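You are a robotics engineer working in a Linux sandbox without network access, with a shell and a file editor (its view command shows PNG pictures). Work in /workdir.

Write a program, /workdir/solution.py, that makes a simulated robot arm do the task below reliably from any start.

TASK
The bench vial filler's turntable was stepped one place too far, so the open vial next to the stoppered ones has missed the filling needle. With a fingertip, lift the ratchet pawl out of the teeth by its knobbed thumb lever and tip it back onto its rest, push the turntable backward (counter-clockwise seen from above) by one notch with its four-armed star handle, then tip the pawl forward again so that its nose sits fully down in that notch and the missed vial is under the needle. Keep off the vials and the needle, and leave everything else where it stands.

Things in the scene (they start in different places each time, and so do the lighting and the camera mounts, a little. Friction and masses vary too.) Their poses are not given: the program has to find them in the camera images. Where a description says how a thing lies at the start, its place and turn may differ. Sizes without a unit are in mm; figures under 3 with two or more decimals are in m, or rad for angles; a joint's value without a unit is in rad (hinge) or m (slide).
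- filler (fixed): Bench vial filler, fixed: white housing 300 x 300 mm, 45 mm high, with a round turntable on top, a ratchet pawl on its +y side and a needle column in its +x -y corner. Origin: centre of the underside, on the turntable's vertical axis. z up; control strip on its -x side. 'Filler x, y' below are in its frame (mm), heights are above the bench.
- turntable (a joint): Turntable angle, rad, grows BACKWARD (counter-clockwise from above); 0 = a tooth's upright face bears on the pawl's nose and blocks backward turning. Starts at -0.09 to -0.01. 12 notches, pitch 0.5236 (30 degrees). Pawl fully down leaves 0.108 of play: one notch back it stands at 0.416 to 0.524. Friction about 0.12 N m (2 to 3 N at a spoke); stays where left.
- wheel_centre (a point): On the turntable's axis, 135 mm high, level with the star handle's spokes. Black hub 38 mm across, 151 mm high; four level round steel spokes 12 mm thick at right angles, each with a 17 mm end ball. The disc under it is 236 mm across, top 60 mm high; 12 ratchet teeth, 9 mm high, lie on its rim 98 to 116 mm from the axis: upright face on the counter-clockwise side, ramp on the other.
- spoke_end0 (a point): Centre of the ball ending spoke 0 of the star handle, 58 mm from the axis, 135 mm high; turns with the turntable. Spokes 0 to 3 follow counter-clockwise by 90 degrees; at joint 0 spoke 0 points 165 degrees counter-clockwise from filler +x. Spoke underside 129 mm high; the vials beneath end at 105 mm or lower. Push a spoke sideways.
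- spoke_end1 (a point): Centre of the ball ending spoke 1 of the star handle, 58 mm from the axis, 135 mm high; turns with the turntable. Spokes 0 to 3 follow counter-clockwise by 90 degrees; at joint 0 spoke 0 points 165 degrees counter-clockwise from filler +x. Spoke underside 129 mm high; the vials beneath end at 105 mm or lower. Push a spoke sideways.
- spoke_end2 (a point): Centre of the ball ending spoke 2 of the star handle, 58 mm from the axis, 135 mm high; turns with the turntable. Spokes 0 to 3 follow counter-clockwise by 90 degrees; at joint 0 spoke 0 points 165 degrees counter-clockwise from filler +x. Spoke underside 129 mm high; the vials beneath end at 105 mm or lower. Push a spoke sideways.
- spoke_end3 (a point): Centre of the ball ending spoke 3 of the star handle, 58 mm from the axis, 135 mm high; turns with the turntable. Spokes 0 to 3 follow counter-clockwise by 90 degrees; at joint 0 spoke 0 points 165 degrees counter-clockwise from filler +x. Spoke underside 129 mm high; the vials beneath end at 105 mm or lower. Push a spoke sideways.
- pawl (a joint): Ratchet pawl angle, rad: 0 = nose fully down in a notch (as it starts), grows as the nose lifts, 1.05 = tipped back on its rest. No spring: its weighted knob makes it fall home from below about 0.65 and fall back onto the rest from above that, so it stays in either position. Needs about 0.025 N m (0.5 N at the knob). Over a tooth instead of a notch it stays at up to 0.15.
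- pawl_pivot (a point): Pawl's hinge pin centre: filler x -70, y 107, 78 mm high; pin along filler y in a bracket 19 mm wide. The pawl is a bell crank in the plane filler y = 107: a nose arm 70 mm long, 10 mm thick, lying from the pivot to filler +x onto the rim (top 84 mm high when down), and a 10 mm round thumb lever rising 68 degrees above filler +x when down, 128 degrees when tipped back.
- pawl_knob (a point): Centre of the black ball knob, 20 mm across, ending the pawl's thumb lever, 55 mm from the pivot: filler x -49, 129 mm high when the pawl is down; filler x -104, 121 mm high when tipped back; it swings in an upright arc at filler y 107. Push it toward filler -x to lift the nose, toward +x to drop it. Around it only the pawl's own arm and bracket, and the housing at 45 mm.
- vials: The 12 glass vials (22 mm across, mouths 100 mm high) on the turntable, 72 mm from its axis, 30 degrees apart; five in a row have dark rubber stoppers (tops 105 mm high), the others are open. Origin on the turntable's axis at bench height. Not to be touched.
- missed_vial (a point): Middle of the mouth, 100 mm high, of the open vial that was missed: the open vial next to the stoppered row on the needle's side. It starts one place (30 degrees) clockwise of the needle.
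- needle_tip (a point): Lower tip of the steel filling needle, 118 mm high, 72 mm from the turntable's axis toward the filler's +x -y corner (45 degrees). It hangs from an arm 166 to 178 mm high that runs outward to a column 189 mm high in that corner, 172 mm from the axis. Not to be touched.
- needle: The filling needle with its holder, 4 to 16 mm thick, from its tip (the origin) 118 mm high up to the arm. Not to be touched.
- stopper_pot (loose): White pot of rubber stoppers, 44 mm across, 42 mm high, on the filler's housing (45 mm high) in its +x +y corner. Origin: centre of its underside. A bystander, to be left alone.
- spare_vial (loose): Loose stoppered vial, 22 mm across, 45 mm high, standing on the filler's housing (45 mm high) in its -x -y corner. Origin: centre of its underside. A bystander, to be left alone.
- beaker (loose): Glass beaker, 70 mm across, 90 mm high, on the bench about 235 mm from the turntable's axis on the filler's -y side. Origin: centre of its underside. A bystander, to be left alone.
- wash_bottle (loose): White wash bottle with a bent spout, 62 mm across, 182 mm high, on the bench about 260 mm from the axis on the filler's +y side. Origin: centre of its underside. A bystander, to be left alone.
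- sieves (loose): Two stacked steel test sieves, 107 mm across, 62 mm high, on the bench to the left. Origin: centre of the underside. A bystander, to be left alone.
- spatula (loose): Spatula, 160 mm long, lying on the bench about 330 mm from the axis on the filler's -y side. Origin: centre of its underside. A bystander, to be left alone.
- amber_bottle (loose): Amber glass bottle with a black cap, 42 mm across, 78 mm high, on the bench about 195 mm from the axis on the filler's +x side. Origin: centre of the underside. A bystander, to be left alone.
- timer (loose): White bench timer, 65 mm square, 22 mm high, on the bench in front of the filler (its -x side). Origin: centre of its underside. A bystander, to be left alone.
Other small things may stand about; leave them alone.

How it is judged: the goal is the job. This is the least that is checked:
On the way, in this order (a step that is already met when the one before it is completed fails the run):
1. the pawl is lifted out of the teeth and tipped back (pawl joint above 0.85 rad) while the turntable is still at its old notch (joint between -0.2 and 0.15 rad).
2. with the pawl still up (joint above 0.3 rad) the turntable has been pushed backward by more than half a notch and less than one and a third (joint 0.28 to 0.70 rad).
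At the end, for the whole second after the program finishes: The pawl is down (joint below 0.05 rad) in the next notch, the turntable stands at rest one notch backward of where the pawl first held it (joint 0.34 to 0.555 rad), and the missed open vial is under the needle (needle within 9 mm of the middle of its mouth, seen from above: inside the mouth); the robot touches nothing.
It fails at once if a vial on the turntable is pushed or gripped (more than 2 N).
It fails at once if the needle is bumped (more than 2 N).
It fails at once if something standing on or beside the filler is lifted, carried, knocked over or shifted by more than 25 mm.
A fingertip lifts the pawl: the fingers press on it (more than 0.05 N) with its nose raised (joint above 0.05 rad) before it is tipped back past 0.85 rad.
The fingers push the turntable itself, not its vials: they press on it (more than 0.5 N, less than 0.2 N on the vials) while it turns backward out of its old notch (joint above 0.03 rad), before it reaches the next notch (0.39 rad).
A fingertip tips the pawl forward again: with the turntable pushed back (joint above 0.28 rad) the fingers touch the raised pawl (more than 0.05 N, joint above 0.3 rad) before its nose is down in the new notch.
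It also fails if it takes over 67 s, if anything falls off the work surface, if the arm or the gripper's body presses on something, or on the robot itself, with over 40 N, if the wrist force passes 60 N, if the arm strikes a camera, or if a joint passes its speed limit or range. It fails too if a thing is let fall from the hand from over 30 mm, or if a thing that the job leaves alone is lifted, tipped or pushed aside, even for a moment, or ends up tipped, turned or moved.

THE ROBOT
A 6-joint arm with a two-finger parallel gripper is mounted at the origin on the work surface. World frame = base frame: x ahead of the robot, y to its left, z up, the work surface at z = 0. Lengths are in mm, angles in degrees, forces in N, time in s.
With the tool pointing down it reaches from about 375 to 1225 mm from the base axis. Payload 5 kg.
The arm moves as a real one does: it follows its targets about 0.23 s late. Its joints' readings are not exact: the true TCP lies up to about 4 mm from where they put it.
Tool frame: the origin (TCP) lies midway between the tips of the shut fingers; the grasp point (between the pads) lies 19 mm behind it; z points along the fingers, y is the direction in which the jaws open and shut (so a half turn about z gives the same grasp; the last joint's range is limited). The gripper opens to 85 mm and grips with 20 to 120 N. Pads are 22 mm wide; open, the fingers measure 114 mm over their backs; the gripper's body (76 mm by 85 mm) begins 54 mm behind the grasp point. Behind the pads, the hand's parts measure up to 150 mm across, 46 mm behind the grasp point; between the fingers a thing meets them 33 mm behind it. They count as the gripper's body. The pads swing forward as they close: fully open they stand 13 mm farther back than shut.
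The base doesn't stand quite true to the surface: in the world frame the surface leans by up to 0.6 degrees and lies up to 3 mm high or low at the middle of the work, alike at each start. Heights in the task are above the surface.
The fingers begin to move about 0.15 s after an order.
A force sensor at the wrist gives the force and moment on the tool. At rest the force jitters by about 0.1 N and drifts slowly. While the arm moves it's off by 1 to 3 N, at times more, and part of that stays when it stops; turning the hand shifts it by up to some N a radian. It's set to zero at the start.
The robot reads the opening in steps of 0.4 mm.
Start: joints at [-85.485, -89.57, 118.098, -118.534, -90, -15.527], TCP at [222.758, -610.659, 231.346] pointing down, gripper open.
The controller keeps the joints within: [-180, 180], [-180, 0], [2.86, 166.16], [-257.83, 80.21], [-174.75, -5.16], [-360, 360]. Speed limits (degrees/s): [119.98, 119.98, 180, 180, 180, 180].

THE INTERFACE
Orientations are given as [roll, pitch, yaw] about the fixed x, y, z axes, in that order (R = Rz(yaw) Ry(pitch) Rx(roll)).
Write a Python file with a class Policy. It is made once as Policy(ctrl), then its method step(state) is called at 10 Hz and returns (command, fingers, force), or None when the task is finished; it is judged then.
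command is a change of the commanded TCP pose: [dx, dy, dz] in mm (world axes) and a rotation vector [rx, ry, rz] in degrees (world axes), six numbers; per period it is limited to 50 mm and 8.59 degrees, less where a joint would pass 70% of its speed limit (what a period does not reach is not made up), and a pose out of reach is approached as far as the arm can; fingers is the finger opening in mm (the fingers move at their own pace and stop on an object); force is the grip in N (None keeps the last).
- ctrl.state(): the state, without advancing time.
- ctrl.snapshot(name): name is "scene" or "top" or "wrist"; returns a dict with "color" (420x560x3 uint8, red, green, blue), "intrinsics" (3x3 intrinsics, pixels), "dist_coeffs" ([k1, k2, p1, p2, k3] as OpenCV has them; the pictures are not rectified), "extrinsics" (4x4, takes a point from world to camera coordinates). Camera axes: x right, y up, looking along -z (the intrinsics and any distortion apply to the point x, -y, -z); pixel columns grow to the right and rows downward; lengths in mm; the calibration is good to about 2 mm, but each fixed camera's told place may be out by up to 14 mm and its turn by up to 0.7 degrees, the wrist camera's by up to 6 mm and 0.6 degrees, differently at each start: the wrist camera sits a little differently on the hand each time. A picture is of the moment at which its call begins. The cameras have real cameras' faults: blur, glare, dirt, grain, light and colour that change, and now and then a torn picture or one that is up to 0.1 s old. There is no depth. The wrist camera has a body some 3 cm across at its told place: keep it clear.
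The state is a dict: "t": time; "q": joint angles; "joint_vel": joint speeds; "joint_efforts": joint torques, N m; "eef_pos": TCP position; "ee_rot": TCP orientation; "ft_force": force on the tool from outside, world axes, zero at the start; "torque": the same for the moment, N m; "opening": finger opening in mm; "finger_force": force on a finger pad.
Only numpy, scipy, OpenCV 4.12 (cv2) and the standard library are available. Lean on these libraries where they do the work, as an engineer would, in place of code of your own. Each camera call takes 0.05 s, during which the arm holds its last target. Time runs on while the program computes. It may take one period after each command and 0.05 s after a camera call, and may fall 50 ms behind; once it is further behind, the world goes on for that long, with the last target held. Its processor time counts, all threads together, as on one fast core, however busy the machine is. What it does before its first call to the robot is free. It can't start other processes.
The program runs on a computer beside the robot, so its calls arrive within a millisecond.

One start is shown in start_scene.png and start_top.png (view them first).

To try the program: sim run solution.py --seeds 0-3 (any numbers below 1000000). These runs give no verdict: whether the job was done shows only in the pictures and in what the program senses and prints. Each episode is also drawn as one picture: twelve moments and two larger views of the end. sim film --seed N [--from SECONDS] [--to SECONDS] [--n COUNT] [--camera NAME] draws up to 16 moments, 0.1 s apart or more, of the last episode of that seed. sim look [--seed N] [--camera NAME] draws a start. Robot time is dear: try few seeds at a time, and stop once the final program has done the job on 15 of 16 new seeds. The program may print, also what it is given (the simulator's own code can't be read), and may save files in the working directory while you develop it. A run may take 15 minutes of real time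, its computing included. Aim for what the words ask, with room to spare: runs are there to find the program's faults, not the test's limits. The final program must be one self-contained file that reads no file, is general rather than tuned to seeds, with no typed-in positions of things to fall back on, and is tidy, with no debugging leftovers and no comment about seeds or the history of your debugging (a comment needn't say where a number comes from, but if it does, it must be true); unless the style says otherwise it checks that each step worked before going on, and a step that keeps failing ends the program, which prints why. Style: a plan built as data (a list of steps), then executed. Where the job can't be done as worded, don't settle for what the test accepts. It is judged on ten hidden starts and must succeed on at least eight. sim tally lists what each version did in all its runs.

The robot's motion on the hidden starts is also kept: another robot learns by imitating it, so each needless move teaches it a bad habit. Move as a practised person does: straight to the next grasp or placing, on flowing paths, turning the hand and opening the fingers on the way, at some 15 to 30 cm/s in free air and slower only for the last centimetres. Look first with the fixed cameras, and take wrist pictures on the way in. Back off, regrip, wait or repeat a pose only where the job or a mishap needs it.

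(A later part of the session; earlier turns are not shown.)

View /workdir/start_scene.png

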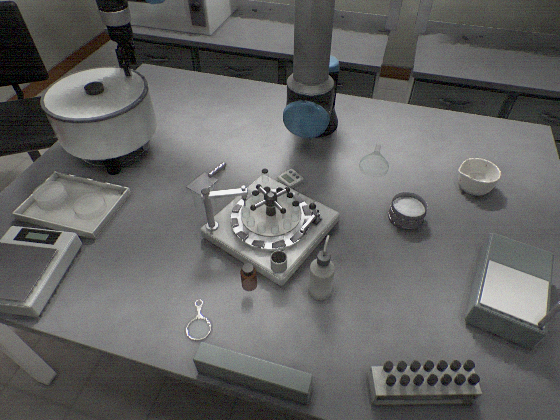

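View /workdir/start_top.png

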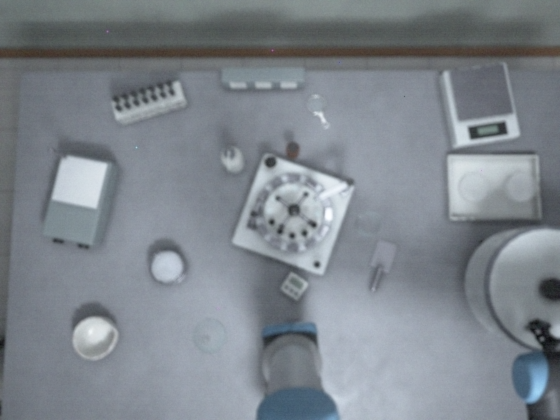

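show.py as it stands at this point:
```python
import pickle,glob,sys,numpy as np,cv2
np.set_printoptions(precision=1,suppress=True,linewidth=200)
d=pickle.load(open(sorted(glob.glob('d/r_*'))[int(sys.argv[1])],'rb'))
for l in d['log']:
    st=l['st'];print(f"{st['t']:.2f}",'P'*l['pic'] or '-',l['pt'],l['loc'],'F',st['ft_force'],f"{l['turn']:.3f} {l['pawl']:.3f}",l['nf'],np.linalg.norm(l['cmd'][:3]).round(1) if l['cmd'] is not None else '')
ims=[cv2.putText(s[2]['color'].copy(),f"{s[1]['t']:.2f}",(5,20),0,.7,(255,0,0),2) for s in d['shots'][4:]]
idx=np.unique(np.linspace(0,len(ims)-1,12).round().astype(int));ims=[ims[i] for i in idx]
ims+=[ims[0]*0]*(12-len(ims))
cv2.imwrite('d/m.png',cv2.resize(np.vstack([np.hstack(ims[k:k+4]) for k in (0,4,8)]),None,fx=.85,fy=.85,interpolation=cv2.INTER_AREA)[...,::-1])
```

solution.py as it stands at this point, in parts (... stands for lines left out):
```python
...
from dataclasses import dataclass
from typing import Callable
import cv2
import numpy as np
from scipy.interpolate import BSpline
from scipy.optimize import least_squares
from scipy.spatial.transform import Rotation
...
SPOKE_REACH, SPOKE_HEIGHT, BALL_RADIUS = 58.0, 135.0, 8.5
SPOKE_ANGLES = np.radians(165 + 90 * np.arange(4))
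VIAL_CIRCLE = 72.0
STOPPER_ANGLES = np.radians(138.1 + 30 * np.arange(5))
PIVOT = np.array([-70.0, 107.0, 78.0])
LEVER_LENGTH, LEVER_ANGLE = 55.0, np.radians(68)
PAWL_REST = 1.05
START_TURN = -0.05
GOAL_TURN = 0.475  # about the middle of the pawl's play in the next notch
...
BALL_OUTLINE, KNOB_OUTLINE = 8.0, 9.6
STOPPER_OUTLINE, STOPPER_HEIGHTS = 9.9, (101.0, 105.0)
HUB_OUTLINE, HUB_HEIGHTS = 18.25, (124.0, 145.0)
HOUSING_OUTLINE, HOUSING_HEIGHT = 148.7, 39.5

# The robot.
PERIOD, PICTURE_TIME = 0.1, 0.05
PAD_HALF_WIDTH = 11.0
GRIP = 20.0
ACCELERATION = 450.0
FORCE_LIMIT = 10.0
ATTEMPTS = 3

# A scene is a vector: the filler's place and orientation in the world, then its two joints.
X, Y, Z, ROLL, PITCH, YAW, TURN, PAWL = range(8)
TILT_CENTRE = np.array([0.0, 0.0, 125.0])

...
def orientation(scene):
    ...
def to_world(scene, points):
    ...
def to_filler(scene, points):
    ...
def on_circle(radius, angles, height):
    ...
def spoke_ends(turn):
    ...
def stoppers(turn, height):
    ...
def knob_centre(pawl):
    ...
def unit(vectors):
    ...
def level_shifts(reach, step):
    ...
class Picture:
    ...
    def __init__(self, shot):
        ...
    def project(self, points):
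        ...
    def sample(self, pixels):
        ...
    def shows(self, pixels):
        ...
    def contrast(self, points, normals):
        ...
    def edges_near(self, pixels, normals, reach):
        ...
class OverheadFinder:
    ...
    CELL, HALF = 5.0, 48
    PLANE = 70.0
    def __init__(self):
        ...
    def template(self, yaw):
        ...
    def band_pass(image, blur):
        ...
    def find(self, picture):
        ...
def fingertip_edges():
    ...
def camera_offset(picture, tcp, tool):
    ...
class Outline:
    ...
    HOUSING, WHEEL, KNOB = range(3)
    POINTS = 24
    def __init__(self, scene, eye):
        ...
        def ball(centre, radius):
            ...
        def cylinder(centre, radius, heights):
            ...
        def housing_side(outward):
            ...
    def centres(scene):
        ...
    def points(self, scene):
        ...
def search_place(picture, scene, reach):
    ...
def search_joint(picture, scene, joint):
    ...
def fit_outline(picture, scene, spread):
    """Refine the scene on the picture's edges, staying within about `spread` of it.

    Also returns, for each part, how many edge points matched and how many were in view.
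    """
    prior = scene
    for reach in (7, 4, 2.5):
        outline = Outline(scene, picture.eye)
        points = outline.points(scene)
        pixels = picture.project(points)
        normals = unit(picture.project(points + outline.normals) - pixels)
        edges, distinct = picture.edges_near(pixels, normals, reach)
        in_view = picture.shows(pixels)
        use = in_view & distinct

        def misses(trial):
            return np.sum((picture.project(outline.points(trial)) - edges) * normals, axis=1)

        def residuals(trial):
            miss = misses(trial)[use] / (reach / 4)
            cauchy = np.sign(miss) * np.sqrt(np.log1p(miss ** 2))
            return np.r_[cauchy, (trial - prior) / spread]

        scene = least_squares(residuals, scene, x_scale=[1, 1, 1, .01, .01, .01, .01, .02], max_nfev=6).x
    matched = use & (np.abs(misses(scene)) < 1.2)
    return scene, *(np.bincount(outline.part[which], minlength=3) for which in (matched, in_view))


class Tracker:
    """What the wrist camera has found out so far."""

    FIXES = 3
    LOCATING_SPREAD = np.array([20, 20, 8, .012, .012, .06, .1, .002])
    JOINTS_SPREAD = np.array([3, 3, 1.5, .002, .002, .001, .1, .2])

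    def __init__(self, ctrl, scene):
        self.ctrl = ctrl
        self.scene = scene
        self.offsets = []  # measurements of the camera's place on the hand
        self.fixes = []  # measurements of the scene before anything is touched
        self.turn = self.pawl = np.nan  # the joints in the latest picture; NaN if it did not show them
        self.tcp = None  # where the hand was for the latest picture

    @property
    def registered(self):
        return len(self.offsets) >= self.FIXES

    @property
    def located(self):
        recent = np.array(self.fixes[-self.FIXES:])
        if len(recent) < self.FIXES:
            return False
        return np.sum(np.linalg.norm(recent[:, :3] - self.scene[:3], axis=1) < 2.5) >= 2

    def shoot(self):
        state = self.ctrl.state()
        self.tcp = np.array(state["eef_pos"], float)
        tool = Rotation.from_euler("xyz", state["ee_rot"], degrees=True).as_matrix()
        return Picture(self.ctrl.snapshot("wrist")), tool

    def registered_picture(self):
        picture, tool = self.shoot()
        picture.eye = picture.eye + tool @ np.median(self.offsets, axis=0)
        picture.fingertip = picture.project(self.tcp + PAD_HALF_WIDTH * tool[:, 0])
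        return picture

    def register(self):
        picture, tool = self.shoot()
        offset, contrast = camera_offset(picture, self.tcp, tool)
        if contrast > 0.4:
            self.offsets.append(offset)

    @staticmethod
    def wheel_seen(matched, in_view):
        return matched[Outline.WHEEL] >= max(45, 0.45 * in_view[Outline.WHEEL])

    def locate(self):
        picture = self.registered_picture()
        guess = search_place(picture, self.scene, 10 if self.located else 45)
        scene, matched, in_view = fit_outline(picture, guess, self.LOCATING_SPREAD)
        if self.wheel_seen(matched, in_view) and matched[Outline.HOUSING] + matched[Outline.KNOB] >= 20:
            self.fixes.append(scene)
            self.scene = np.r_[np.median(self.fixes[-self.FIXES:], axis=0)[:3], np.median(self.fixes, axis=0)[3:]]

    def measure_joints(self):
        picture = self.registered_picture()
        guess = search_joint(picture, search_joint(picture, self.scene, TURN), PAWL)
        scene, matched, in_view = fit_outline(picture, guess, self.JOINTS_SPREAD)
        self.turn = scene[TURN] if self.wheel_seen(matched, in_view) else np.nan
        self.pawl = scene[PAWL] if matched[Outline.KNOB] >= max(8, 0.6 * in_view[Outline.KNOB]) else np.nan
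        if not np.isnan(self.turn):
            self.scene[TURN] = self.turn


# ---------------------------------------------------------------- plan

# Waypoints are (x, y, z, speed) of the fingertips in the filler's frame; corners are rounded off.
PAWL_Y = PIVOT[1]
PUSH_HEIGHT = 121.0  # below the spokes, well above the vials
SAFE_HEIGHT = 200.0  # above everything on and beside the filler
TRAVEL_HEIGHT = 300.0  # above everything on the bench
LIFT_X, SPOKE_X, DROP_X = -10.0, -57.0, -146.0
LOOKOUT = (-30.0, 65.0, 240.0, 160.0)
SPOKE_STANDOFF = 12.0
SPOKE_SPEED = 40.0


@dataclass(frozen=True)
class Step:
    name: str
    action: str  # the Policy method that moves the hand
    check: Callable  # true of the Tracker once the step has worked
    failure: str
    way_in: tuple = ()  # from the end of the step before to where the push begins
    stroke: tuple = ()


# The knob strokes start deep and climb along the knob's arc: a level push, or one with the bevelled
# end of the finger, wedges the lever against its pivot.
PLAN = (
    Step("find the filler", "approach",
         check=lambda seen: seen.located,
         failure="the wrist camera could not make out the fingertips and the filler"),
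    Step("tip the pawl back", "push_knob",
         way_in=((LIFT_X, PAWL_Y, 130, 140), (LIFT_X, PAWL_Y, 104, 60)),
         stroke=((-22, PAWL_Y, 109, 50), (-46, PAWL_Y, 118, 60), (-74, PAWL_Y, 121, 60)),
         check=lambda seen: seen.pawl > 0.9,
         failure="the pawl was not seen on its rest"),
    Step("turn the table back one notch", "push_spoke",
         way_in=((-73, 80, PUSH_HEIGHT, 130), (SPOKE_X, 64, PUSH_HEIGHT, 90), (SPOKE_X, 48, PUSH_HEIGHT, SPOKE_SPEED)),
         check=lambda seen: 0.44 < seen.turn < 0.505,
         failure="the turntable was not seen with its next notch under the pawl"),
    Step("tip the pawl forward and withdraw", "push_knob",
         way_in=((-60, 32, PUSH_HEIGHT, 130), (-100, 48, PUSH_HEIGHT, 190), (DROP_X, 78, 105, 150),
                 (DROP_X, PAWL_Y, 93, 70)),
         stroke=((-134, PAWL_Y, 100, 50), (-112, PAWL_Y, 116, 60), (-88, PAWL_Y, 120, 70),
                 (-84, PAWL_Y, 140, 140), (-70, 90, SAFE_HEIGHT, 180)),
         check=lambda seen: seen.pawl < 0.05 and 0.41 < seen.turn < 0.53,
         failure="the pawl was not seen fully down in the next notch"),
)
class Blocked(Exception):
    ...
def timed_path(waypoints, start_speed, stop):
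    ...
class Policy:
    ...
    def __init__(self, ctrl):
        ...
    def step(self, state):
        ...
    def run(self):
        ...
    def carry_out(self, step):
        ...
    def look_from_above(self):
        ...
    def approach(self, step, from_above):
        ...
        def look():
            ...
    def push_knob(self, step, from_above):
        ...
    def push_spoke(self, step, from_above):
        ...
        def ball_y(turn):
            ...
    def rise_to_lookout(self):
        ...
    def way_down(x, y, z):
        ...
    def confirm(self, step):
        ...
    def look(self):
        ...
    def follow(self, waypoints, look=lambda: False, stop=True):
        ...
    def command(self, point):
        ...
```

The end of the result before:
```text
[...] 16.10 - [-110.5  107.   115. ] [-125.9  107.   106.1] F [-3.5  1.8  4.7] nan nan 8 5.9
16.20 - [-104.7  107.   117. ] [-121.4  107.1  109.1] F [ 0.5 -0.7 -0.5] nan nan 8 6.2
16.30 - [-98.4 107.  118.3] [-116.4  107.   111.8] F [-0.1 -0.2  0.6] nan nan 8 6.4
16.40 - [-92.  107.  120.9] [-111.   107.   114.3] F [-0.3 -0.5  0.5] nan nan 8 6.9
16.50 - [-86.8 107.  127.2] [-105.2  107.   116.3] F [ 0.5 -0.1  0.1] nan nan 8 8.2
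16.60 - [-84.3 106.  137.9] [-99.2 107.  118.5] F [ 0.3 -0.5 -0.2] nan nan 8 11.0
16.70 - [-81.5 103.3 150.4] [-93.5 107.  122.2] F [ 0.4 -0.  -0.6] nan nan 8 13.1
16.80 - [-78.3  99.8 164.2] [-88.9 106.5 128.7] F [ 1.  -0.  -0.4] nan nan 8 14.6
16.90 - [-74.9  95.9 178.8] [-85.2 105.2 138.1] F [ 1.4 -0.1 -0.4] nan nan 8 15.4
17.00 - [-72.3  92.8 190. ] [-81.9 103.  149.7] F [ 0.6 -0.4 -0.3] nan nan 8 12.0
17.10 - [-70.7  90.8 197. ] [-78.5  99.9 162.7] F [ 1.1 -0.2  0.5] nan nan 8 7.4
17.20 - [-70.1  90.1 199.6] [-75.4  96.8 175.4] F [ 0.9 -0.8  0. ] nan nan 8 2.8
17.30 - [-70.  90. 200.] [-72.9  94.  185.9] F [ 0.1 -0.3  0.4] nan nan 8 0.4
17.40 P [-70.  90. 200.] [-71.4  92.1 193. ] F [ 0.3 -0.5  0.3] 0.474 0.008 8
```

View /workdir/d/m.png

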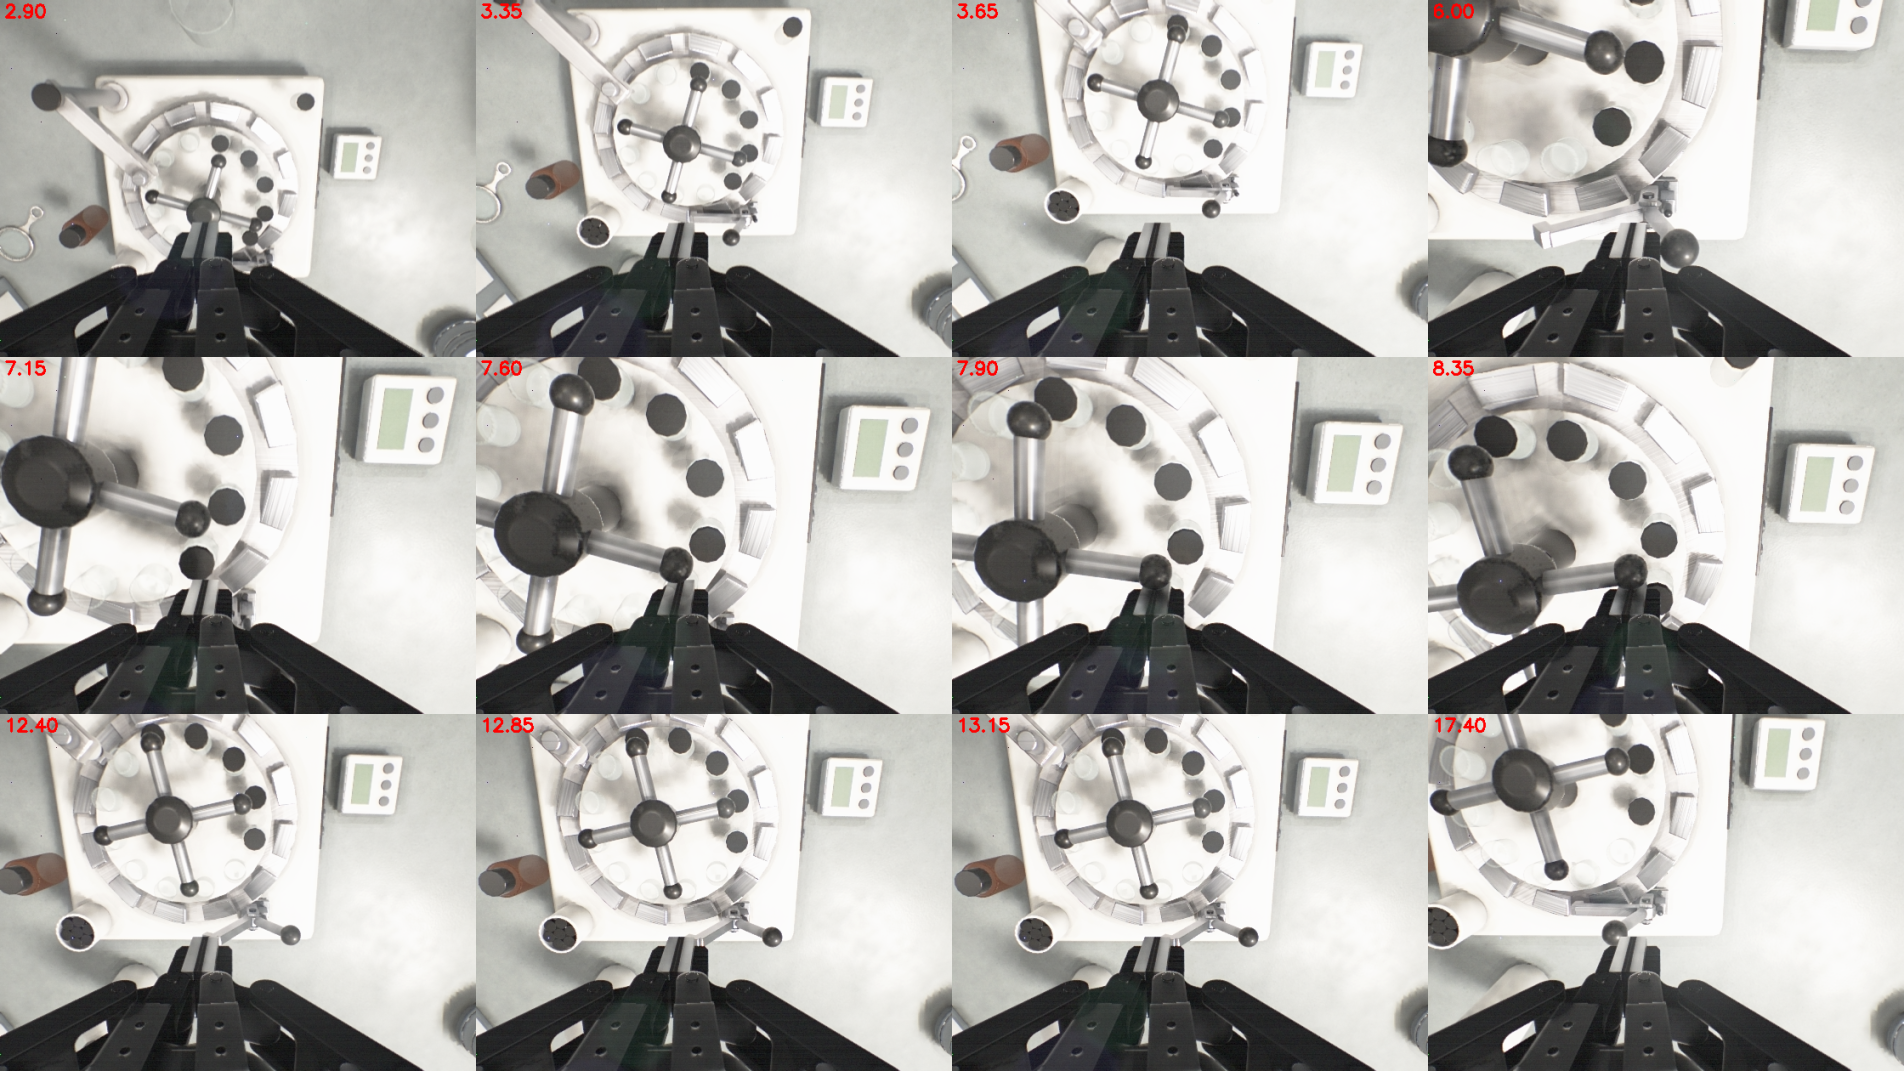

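```bash
cd /workdir; python3 - <<'E'
s=open('solution.py').read()
def rep(a,b):
    global s
    assert s.count(a)==1,a
    s=s.replace(a,b)
rep("""(LIFT_X, PAWL_Y, 104, 60)),
         stroke=((-22, PAWL_Y, 109, 50), (-46, PAWL_Y, 118, 60), (-74, PAWL_Y, 121, 60)),""",
"""(LIFT_X, PAWL_Y, 101, 60)),
         stroke=((-20, PAWL_Y, 106, 50), (-41, PAWL_Y, 119, 60), (-75, PAWL_Y, PUSH_HEIGHT, 70)),""")
rep("-10.0, -57.0, -146.0","-10.0, -57.0, -142.0")
rep("""(-100, 48, PUSH_HEIGHT, 190), (DROP_X, 78, 105, 150),
                 (DROP_X, PAWL_Y, 93, 70)),
         stroke=((-134, PAWL_Y, 100, 50), (-112, PAWL_Y, 116, 60), (-88, PAWL_Y, 120, 70),
                 (-84, PAWL_Y, 140, 140), (-70, 90, SAFE_HEIGHT, 180)),""",
"""(-100, 48, PUSH_HEIGHT, 190), (DROP_X - 2, 80, 102, 150),
                 (DROP_X, PAWL_Y, 86, 70)),
         stroke=((-134, PAWL_Y, 94, 50), (-119, PAWL_Y, 115, 55), (-103, PAWL_Y, 120, 70), (-86, PAWL_Y, 123, 90),
                 (-82, PAWL_Y, 145, 160), (-75, PAWL_Y, SAFE_HEIGHT + 20, 200)),""")
rep("FORCE_LIMIT = 10.0","FORCE_LIMIT = 12.0")
rep("""# The knob strokes start deep and climb along the knob's arc: a level push, or one with the bevelled
# end of the finger, wedges the lever against its pivot.""","""# The knob strokes start deep and climb a little more steeply than the knob's arc, so that friction
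# carries the knob along; a flatter push wedges the lever against its pivot.""")
open('solution.py','w').write(s)
E
cat > summ.py <<'E'
import pickle,glob,sys,numpy as np
np.set_printoptions(precision=1,suppress=True,linewidth=200)
for f in sorted(glob.glob('d/r_*'))[-int(sys.argv[1]):]:
    d=pickle.load(open(f,'rb'));L=d['log']
    loc=np.array([l['loc'] for l in L]);F=np.array([np.linalg.norm(l['st']['ft_force']) for l in L])
    lift=(loc[:,1]>100)&(loc[:,0]>-78)&(loc[:,2]<135);sp=(loc[:,1]<60)&(loc[:,0]>-62)&(loc[:,2]<135);dr=(loc[:,1]>90)&(loc[:,0]<-80)&(loc[:,2]<135)
    pics=[l for l in L if l['pic'] and l['loc'][2]<135 and l['loc'][1]<65]
    gaps=[l['loc'][1]-58*np.sin(np.radians(165)+l['turn']) for l in pics if .1<l['turn']]
    fx=np.array(d['fixes'])
    print(f"T {L[-1]['st']['t']:.1f} F lift {F[lift].max(initial=0):.1f} spoke {F[sp].max(initial=0):.1f} drop {F[dr].max(initial=0):.1f} | gaps",np.array(gaps),'nan',sum(np.isnan(l['turn']) for l in pics),'fix',len(fx),'ptp',np.ptp(fx[:,:3],axis=0),f"yawptp {np.ptp(fx[:,5]):.3f} th0 {np.median(fx[:,6]):.3f} corr",fx[-1,:3]-L[0]['scene'][:3],f"end {L[-1]['turn']:.3f} {L[-1]['pawl']:.3f} npics {len(d['shots'])} still",sum(l['cmd'] is not None and np.linalg.norm(l['cmd'][:3])<.2 for l in L))
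E
cat solution.py devtail.py > dev.py; sim run dev.py --seeds 0-2; python3 summ.py 3; python3 show.py -1 | tail -n 42
```

```text
seed 0: ran (13.15 s, 0.05 s of it while the program computed)
  peaks (forces smoothed over 0.04 s; joint_speed as a share of its limit): {'wrist_N': 6.95, 'joint_speed': 0.32}
  printed:
    Done: turntable at 0.472 rad, pawl at 0.003 rad.
    offset [ 7.2 -2.4  0. ] scene [ 5.9059e+02 -2.5936e+01  3.1470e+00  1.1000e-02 -2.0000e-03 -4.6100e-01
      4.7200e-01  0.0000e+00] fixes 8
seed 1: ran (13.45 s, 0.05 s of it while the program computed)
  peaks (forces smoothed over 0.04 s; joint_speed as a share of its limit): {'wrist_N': 6.51, 'joint_speed': 0.32}
  printed:
    Done: turntable at 0.471 rad, pawl at -0.002 rad.
    offset [6. 4. 0.] scene [ 6.47275e+02  8.27770e+01  2.82300e+00  1.20000e-02 -3.00000e-03
      3.64000e-01  4.71000e-01  2.00000e-03] fixes 8
seed 2: ran (13.25 s, 0.05 s of it while the program computed)
  peaks (forces smoothed over 0.04 s; joint_speed as a share of its limit): {'wrist_N': 6.9, 'joint_speed': 0.29}
  printed:
    Done: turntable at 0.473 rad, pawl at 0.000 rad.
    offset [ 7.2 -1.6  0. ] scene [ 5.96547e+02  9.32400e+00  5.30000e-01  8.00000e-03  9.00000e-03
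     -3.12000e-01  4.73000e-01  0.00000e+00] fixes 8
seed 0 drawn, picture: /workdir/pics/film_10_0.png
seed 1 drawn, picture: /workdir/pics/film_10_1.png
seed 2 drawn, picture: /workdir/pics/film_10_2.png
3 run
T 11.8 F lift 1.8 spoke 5.3 drop 1.5 | gaps [19.7 19.7 19.7 19.8 19.8] nan 1 fix 8 ptp [2.3 1.1 1.4] yawptp 0.003 th0 -0.025 corr [-4.8 -1.   3.2] end 0.472 0.003 npics 26 still 3
T 11.9 F lift 1.2 spoke 5.5 drop 1.3 | gaps [18.4 18.5 18.5 18.6] nan 1 fix 8 ptp [2.3 1.2 1.5] yawptp 0.001 th0 -0.042 corr [-13.6  -0.8   0.6] end 0.473 0.000 npics 26 still 3
T 12.1 F lift 1.6 spoke 7.4 drop 1.2 | gaps [19.5 19.5 19.5 19.5 19.6] nan 1 fix 8 ptp [1.8 0.6 1.8] yawptp 0.002 th0 -0.066 corr [ 17.1 -22.4   2.8] end 0.471 -0.002 npics 26 still 3
7.45 P [-57.   42.1 121. ] [-59.9  61.5 121. ] F [0.4 0.1 0.5] -0.065 nan 8 6.0
7.60 P [-57.   36.1 121. ] [-57.8  52.7 121. ] F [ 0.1  0.2 -0.1] -0.067 nan 8 6.0
7.75 P [-57.   30.1 121. ] [-57.2  46.1 121. ] F [-0.1 -0.3  0.5] -0.067 nan 8 6.0
7.90 P [-57.   24.1 121. ] [-57.   39.9 121. ] F [-0.1  0.2  0.1] -0.067 nan 8 6.0
8.05 P [-57.   18.1 121. ] [-57.3  34.1 120.7] F [-6.3  3.6  0.7] 0.006 nan 8 6.0
8.20 P [-57.   12.1 121. ] [-57.4  28.2 120.6] F [-4.6  3.  -0.4] 0.111 nan 8 6.0
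8.35 P [-57.    8.2 121. ] [-57.3  22.1 120.7] F [-4.3  2.2 -0.1] 0.216 nan 8 3.9
8.50 P [-57.    7.4 121. ] [-57.3  16.2 120.7] F [-3.1  1.8 -0.2] 0.319 nan 8 0.8
8.65 P [-57.    7.3 121. ] [-57.2  11.3 120.8] F [-2.7  1.3 -0.5] 0.403 nan 8 0.1
8.80 P [-57.    7.2 121. ] [-57.2   8.8 120.8] F [-2.1  1.4 -0.6] 0.448 nan 8 0.0
8.95 P [-57.3   9.5 121. ] [-57.2   7.9 120.8] F [-1.8  1.7 -0.7] nan nan 8 2.3
9.10 - [-58.8  16.1 121. ] [-57.2   7.6 120.8] F [-1.5  1.4 -0.7] nan nan 8 6.7
9.20 - [-63.3  26.3 121. ] [-57.2   8.3 121. ] F [ 0.4 -0.1  0.2] nan nan 8 11.2
9.30 - [-73.1  36.4 121. ] [-57.8  11.4 121. ] F [0.7 0.  0.1] nan nan 8 14.1
9.40 - [-87.5  43.3 120.7] [-60.1  17.6 121. ] F [ 0.5  0.1 -0.4] nan nan 8 16.0
9.50 - [-102.8   51.3  118.1] [-65.5  25.9 121.1] F [ 0.6  0.4 -0.3] nan nan 8 17.5
9.60 - [-117.1   60.6  113.5] [-74.8  34.1 121. ] F [0.4 0.7 0.5] nan nan 8 17.7
9.70 - [-129.7   70.2  107.8] [-87.2  42.1 120. ] F [ 0.7 -0.1  0.7] nan nan 8 16.8
9.80 - [-139.    80.5  101.7] [-100.7   50.6  117.4] F [ 0.2 -0.5  1.4] nan nan 8 15.2
9.90 - [-143.    91.1   95.4] [-114.1   59.6  113.4] F [-0.2 -0.4  0.1] nan nan 8 12.9
10.00 - [-142.2  100.1   90.4] [-125.8   69.2  108.2] F [0.1 0.1 0. ] nan nan 8 10.3
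10.10 - [-139.3  106.6   89. ] [-134.2   79.3  102.4] F [ 0.2 -0.1 -0. ] nan nan 8 7.3
10.20 - [-135.2  107.    93.1] [-138.7   89.    96.8] F [-0.3  0.2  0.4] nan nan 8 5.8
10.30 - [-131.9  107.    97.2] [-139.6   97.3   92.9] F [ 0.3 -0.1 -0.4] nan nan 8 5.3
10.40 - [-128.7  107.   101.4] [-138.2  102.5   92.2] F [-0.   0.4 -0.5] nan nan 8 5.2
10.50 - [-125.7  107.   105.6] [-135.4  105.1   94.1] F [ 0.2  0.2 -0.2] nan nan 8 5.2
10.60 - [-122.2  107.   109.8] [-132.4  106.2   97.2] F [ 0.5  0.1 -0.2] nan nan 8 5.3
10.70 - [-118.2  107.   113.5] [-129.2  106.6  101. ] F [-0.1 -0.1  0.1] nan nan 8 5.5
10.80 - [-113.3  107.   116.6] [-126.   106.9  105. ] F [-0.6  0.5 -0.3] nan nan 8 5.8
10.90 - [-107.3  107.   118.6] [-122.5  106.9  108.9] F [-0.2  0.1  0.2] nan nan 8 6.3
11.00 - [-100.5  107.   120.3] [-118.3  107.   112.5] F [-0.3 -0.4  0. ] nan nan 8 7.0
11.10 - [-93.  107.  121.9] [-113.4  107.   115.5] F [-0.7 -0.1  0.6] nan nan 8 7.7
11.20 - [-86.1 107.  127.6] [-107.6  107.   117.9] F [-0.4  0.   0.5] nan nan 8 8.9
11.30 - [-83.2 107.  139.3] [-101.   106.9  119.9] F [-0.3  0.4 -0.1] nan nan 8 12.0
11.40 - [-81.5 107.  153.8] [-94.3 107.  123.2] F [ 0.5  0.  -1.1] nan nan 8 14.6
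11.50 - [-79.8 107.  169.8] [-88.9 106.9 129.8] F [ 0.1  0.  -0.9] nan nan 8 16.2
11.60 - [-78.1 107.  187.2] [-85.1 106.9 140.1] F [-0.5  0.3 -0.6] nan nan 8 17.4
11.70 - [-76.7 107.  202. ] [-82.3 106.9 153.2] F [-0.3  0.1 -1.1] nan nan 8 15.0
11.80 - [-75.7 107.  212.4] [-80.  106.8 168.3] F [0.3 0.5 0. ] nan nan 8 10.4
11.90 - [-75.2 107.  217.7] [-78.2 106.8 183.8] F [-0.1  0.5  1.1] nan nan 8 5.3
12.00 - [-75. 107. 220.] [-76.7 106.8 197.4] F [ 0.8 -0.5  0.1] nan nan 8 2.3
12.10 P [-75. 107. 220.] [-75.8 106.8 207.6] F [ 0.7  0.5 -0.2] 0.471 -0.002 8
```

View /workdir/pics/film_10_1.png

View /workdir/d/m.png

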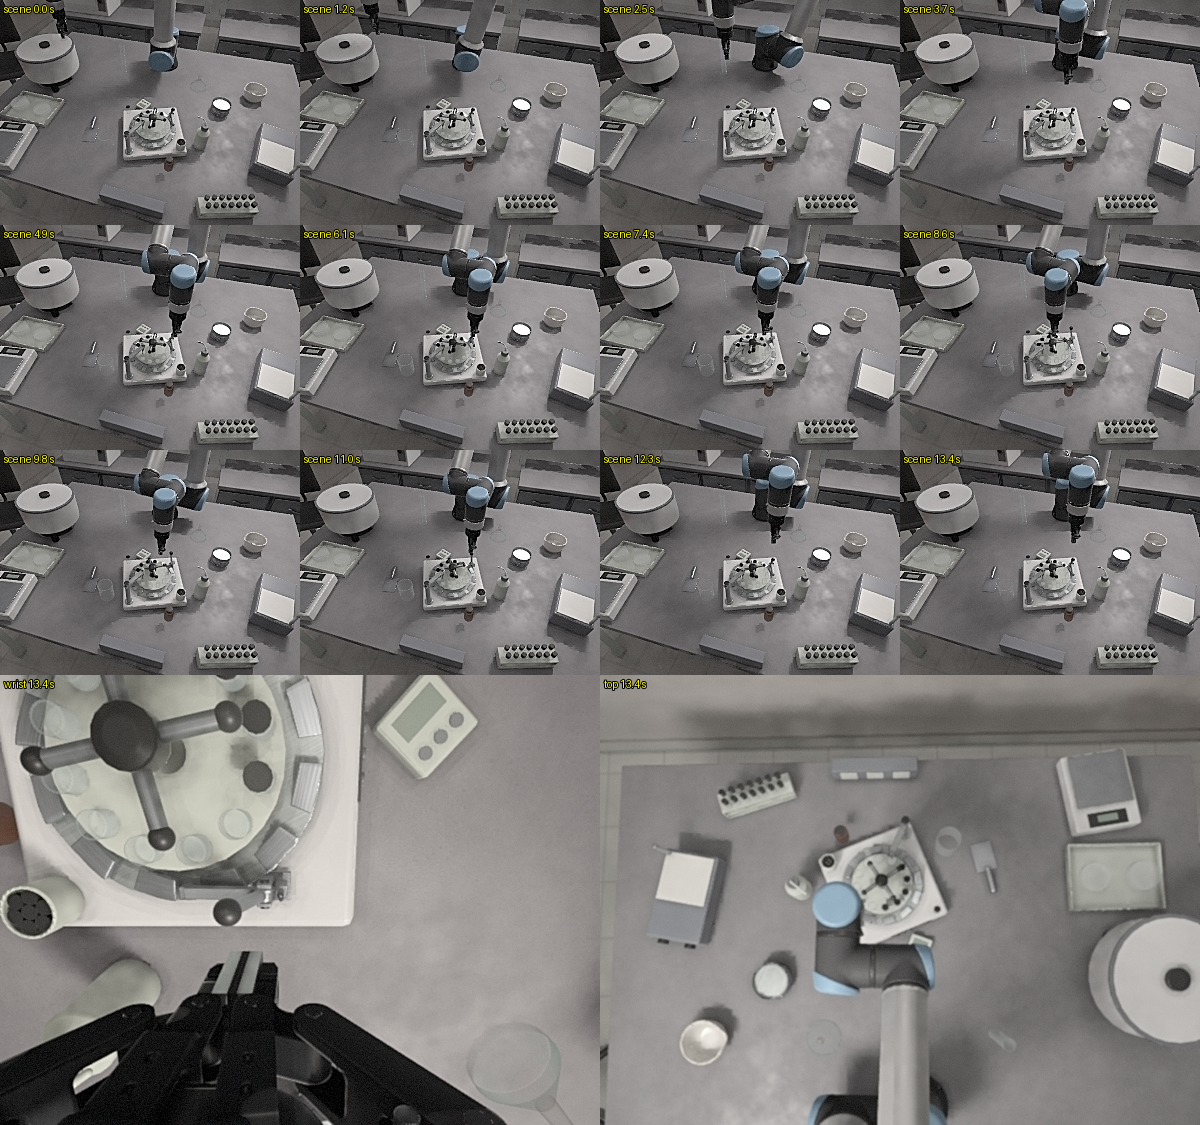

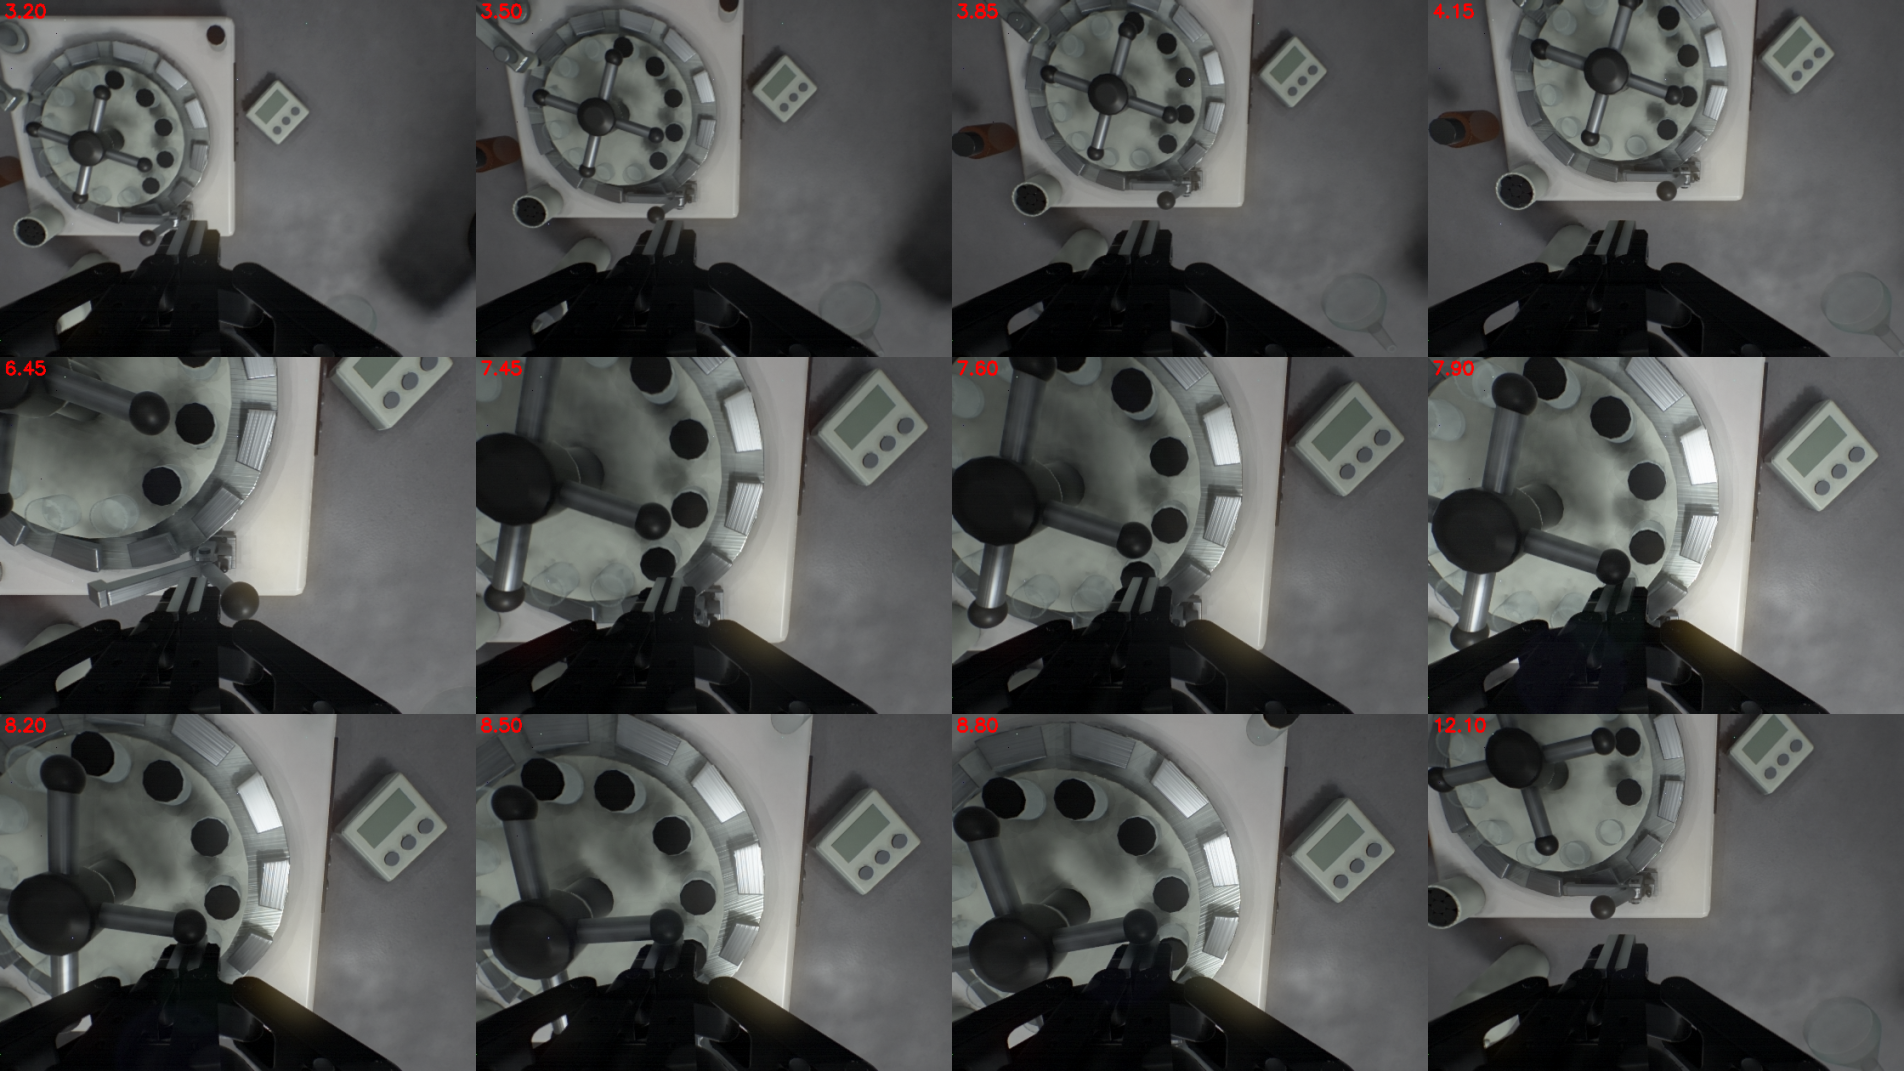

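```bash
cd /workdir; python3 - <<'E'
import pickle,glob,numpy as np
np.set_printoptions(precision=1,suppress=True,linewidth=200)
fs=sorted(glob.glob('d/r_*'))
for f in fs[:2]:
    L=pickle.load(open(f,'rb'))['log']
    for l in L:
        if np.linalg.norm(l['st']['ft_force'])>2.5 or abs(l['st']['t']-3)<.1: print(round(l['st']['t'],2),l['loc'],l['st']['ft_force'],l['st']['finger_force'],l['st']['opening'])
E
sim tally
```

```text
3.05 [-18.8 -19.4 292.4] [ 0.4 -1.1  0.6] 0.0 0.0
5.2 [-31.7 107.2 123.4] [ 6.6 -7.6 15.4] 6.782510429620743 -0.0
5.3 [-35.7 107.3 124.6] [  8.7 -12.3  27.9] 11.005596220493317 -0.0
5.4 [-38.9 107.4 125.9] [  6.1 -11.2  26.3] 9.682944416999817 -0.0
9.6 [-30.5 107.1 122.8] [ 6.  -5.2 11.7] 4.991295486688614 -0.0
9.7 [-34.3 107.3 124. ] [  8.3 -10.8  24. ] 9.73628282546997 -0.0
9.8 [-38.4 107.4 125.2] [  8.5 -14.6  35.6] 13.019046485424042 -0.0
14.1 [-30.5 107.1 122.8] [ 5.4 -4.6 11.7] 4.991471171379089 -0.0
14.2 [-34.3 107.3 124. ] [  8.2 -10.6  24.1] 9.73671555519104 -0.0
14.3 [-38.4 107.4 125.2] [  8.6 -14.5  35.6] 13.019316494464874 -0.0
3.05 [-17.2 -19.5 292.3] [ 0.4 -1.1  0.6] 0.0 0.0
7.75 [-57.2  33.9 120.9] [-0.9  3.5  0.4] 1.4065122976899147 -0.0
7.9 [-57.3  27.9 120.8] [-1.1  5.6  0.3] 2.0653528533875942 -0.0
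8.05 [-57.3  21.9 120.8] [-0.8  4.8 -0.2] 1.7465059831738472 0.0
8.2 [-57.2  15.9 120.9] [-0.9  3.5  0.2] 1.3899731822311878 0.0
10.5 [-124.5  106.8  107. ] [-6.8  1.2  8.2] 3.7593528628349304 -0.0
16.1 [-125.9  107.   106.1] [-3.5  1.8  4.7] 2.4417787045240402 -0.0
version 1, probe0.py: 2 runs, on seeds 0-1; peak wrist force 0 N, highest fall 0 mm, largest shift of a thing to be left alone 0 mm
version 2, probe1.py: 3 runs, on seeds 0-2; peak wrist force 2 N, highest fall 0 mm, largest shift of a thing to be left alone 0 mm
version 3, dev.py: 1 runs, on seeds 0; peak wrist force 39 N, highest fall 0 mm, largest shift of a thing to be left alone 0 mm
version 4, dev.py: 1 runs, on seeds 0; peak wrist force 12 N, highest fall 0 mm, largest shift of a thing to be left alone 0 mm
version 5, dev.py: 3 runs, on seeds 0-2; peak wrist force 7 N, highest fall 0 mm, largest shift of a thing to be left alone 0 mm
The program as it stands hasn't run.
```

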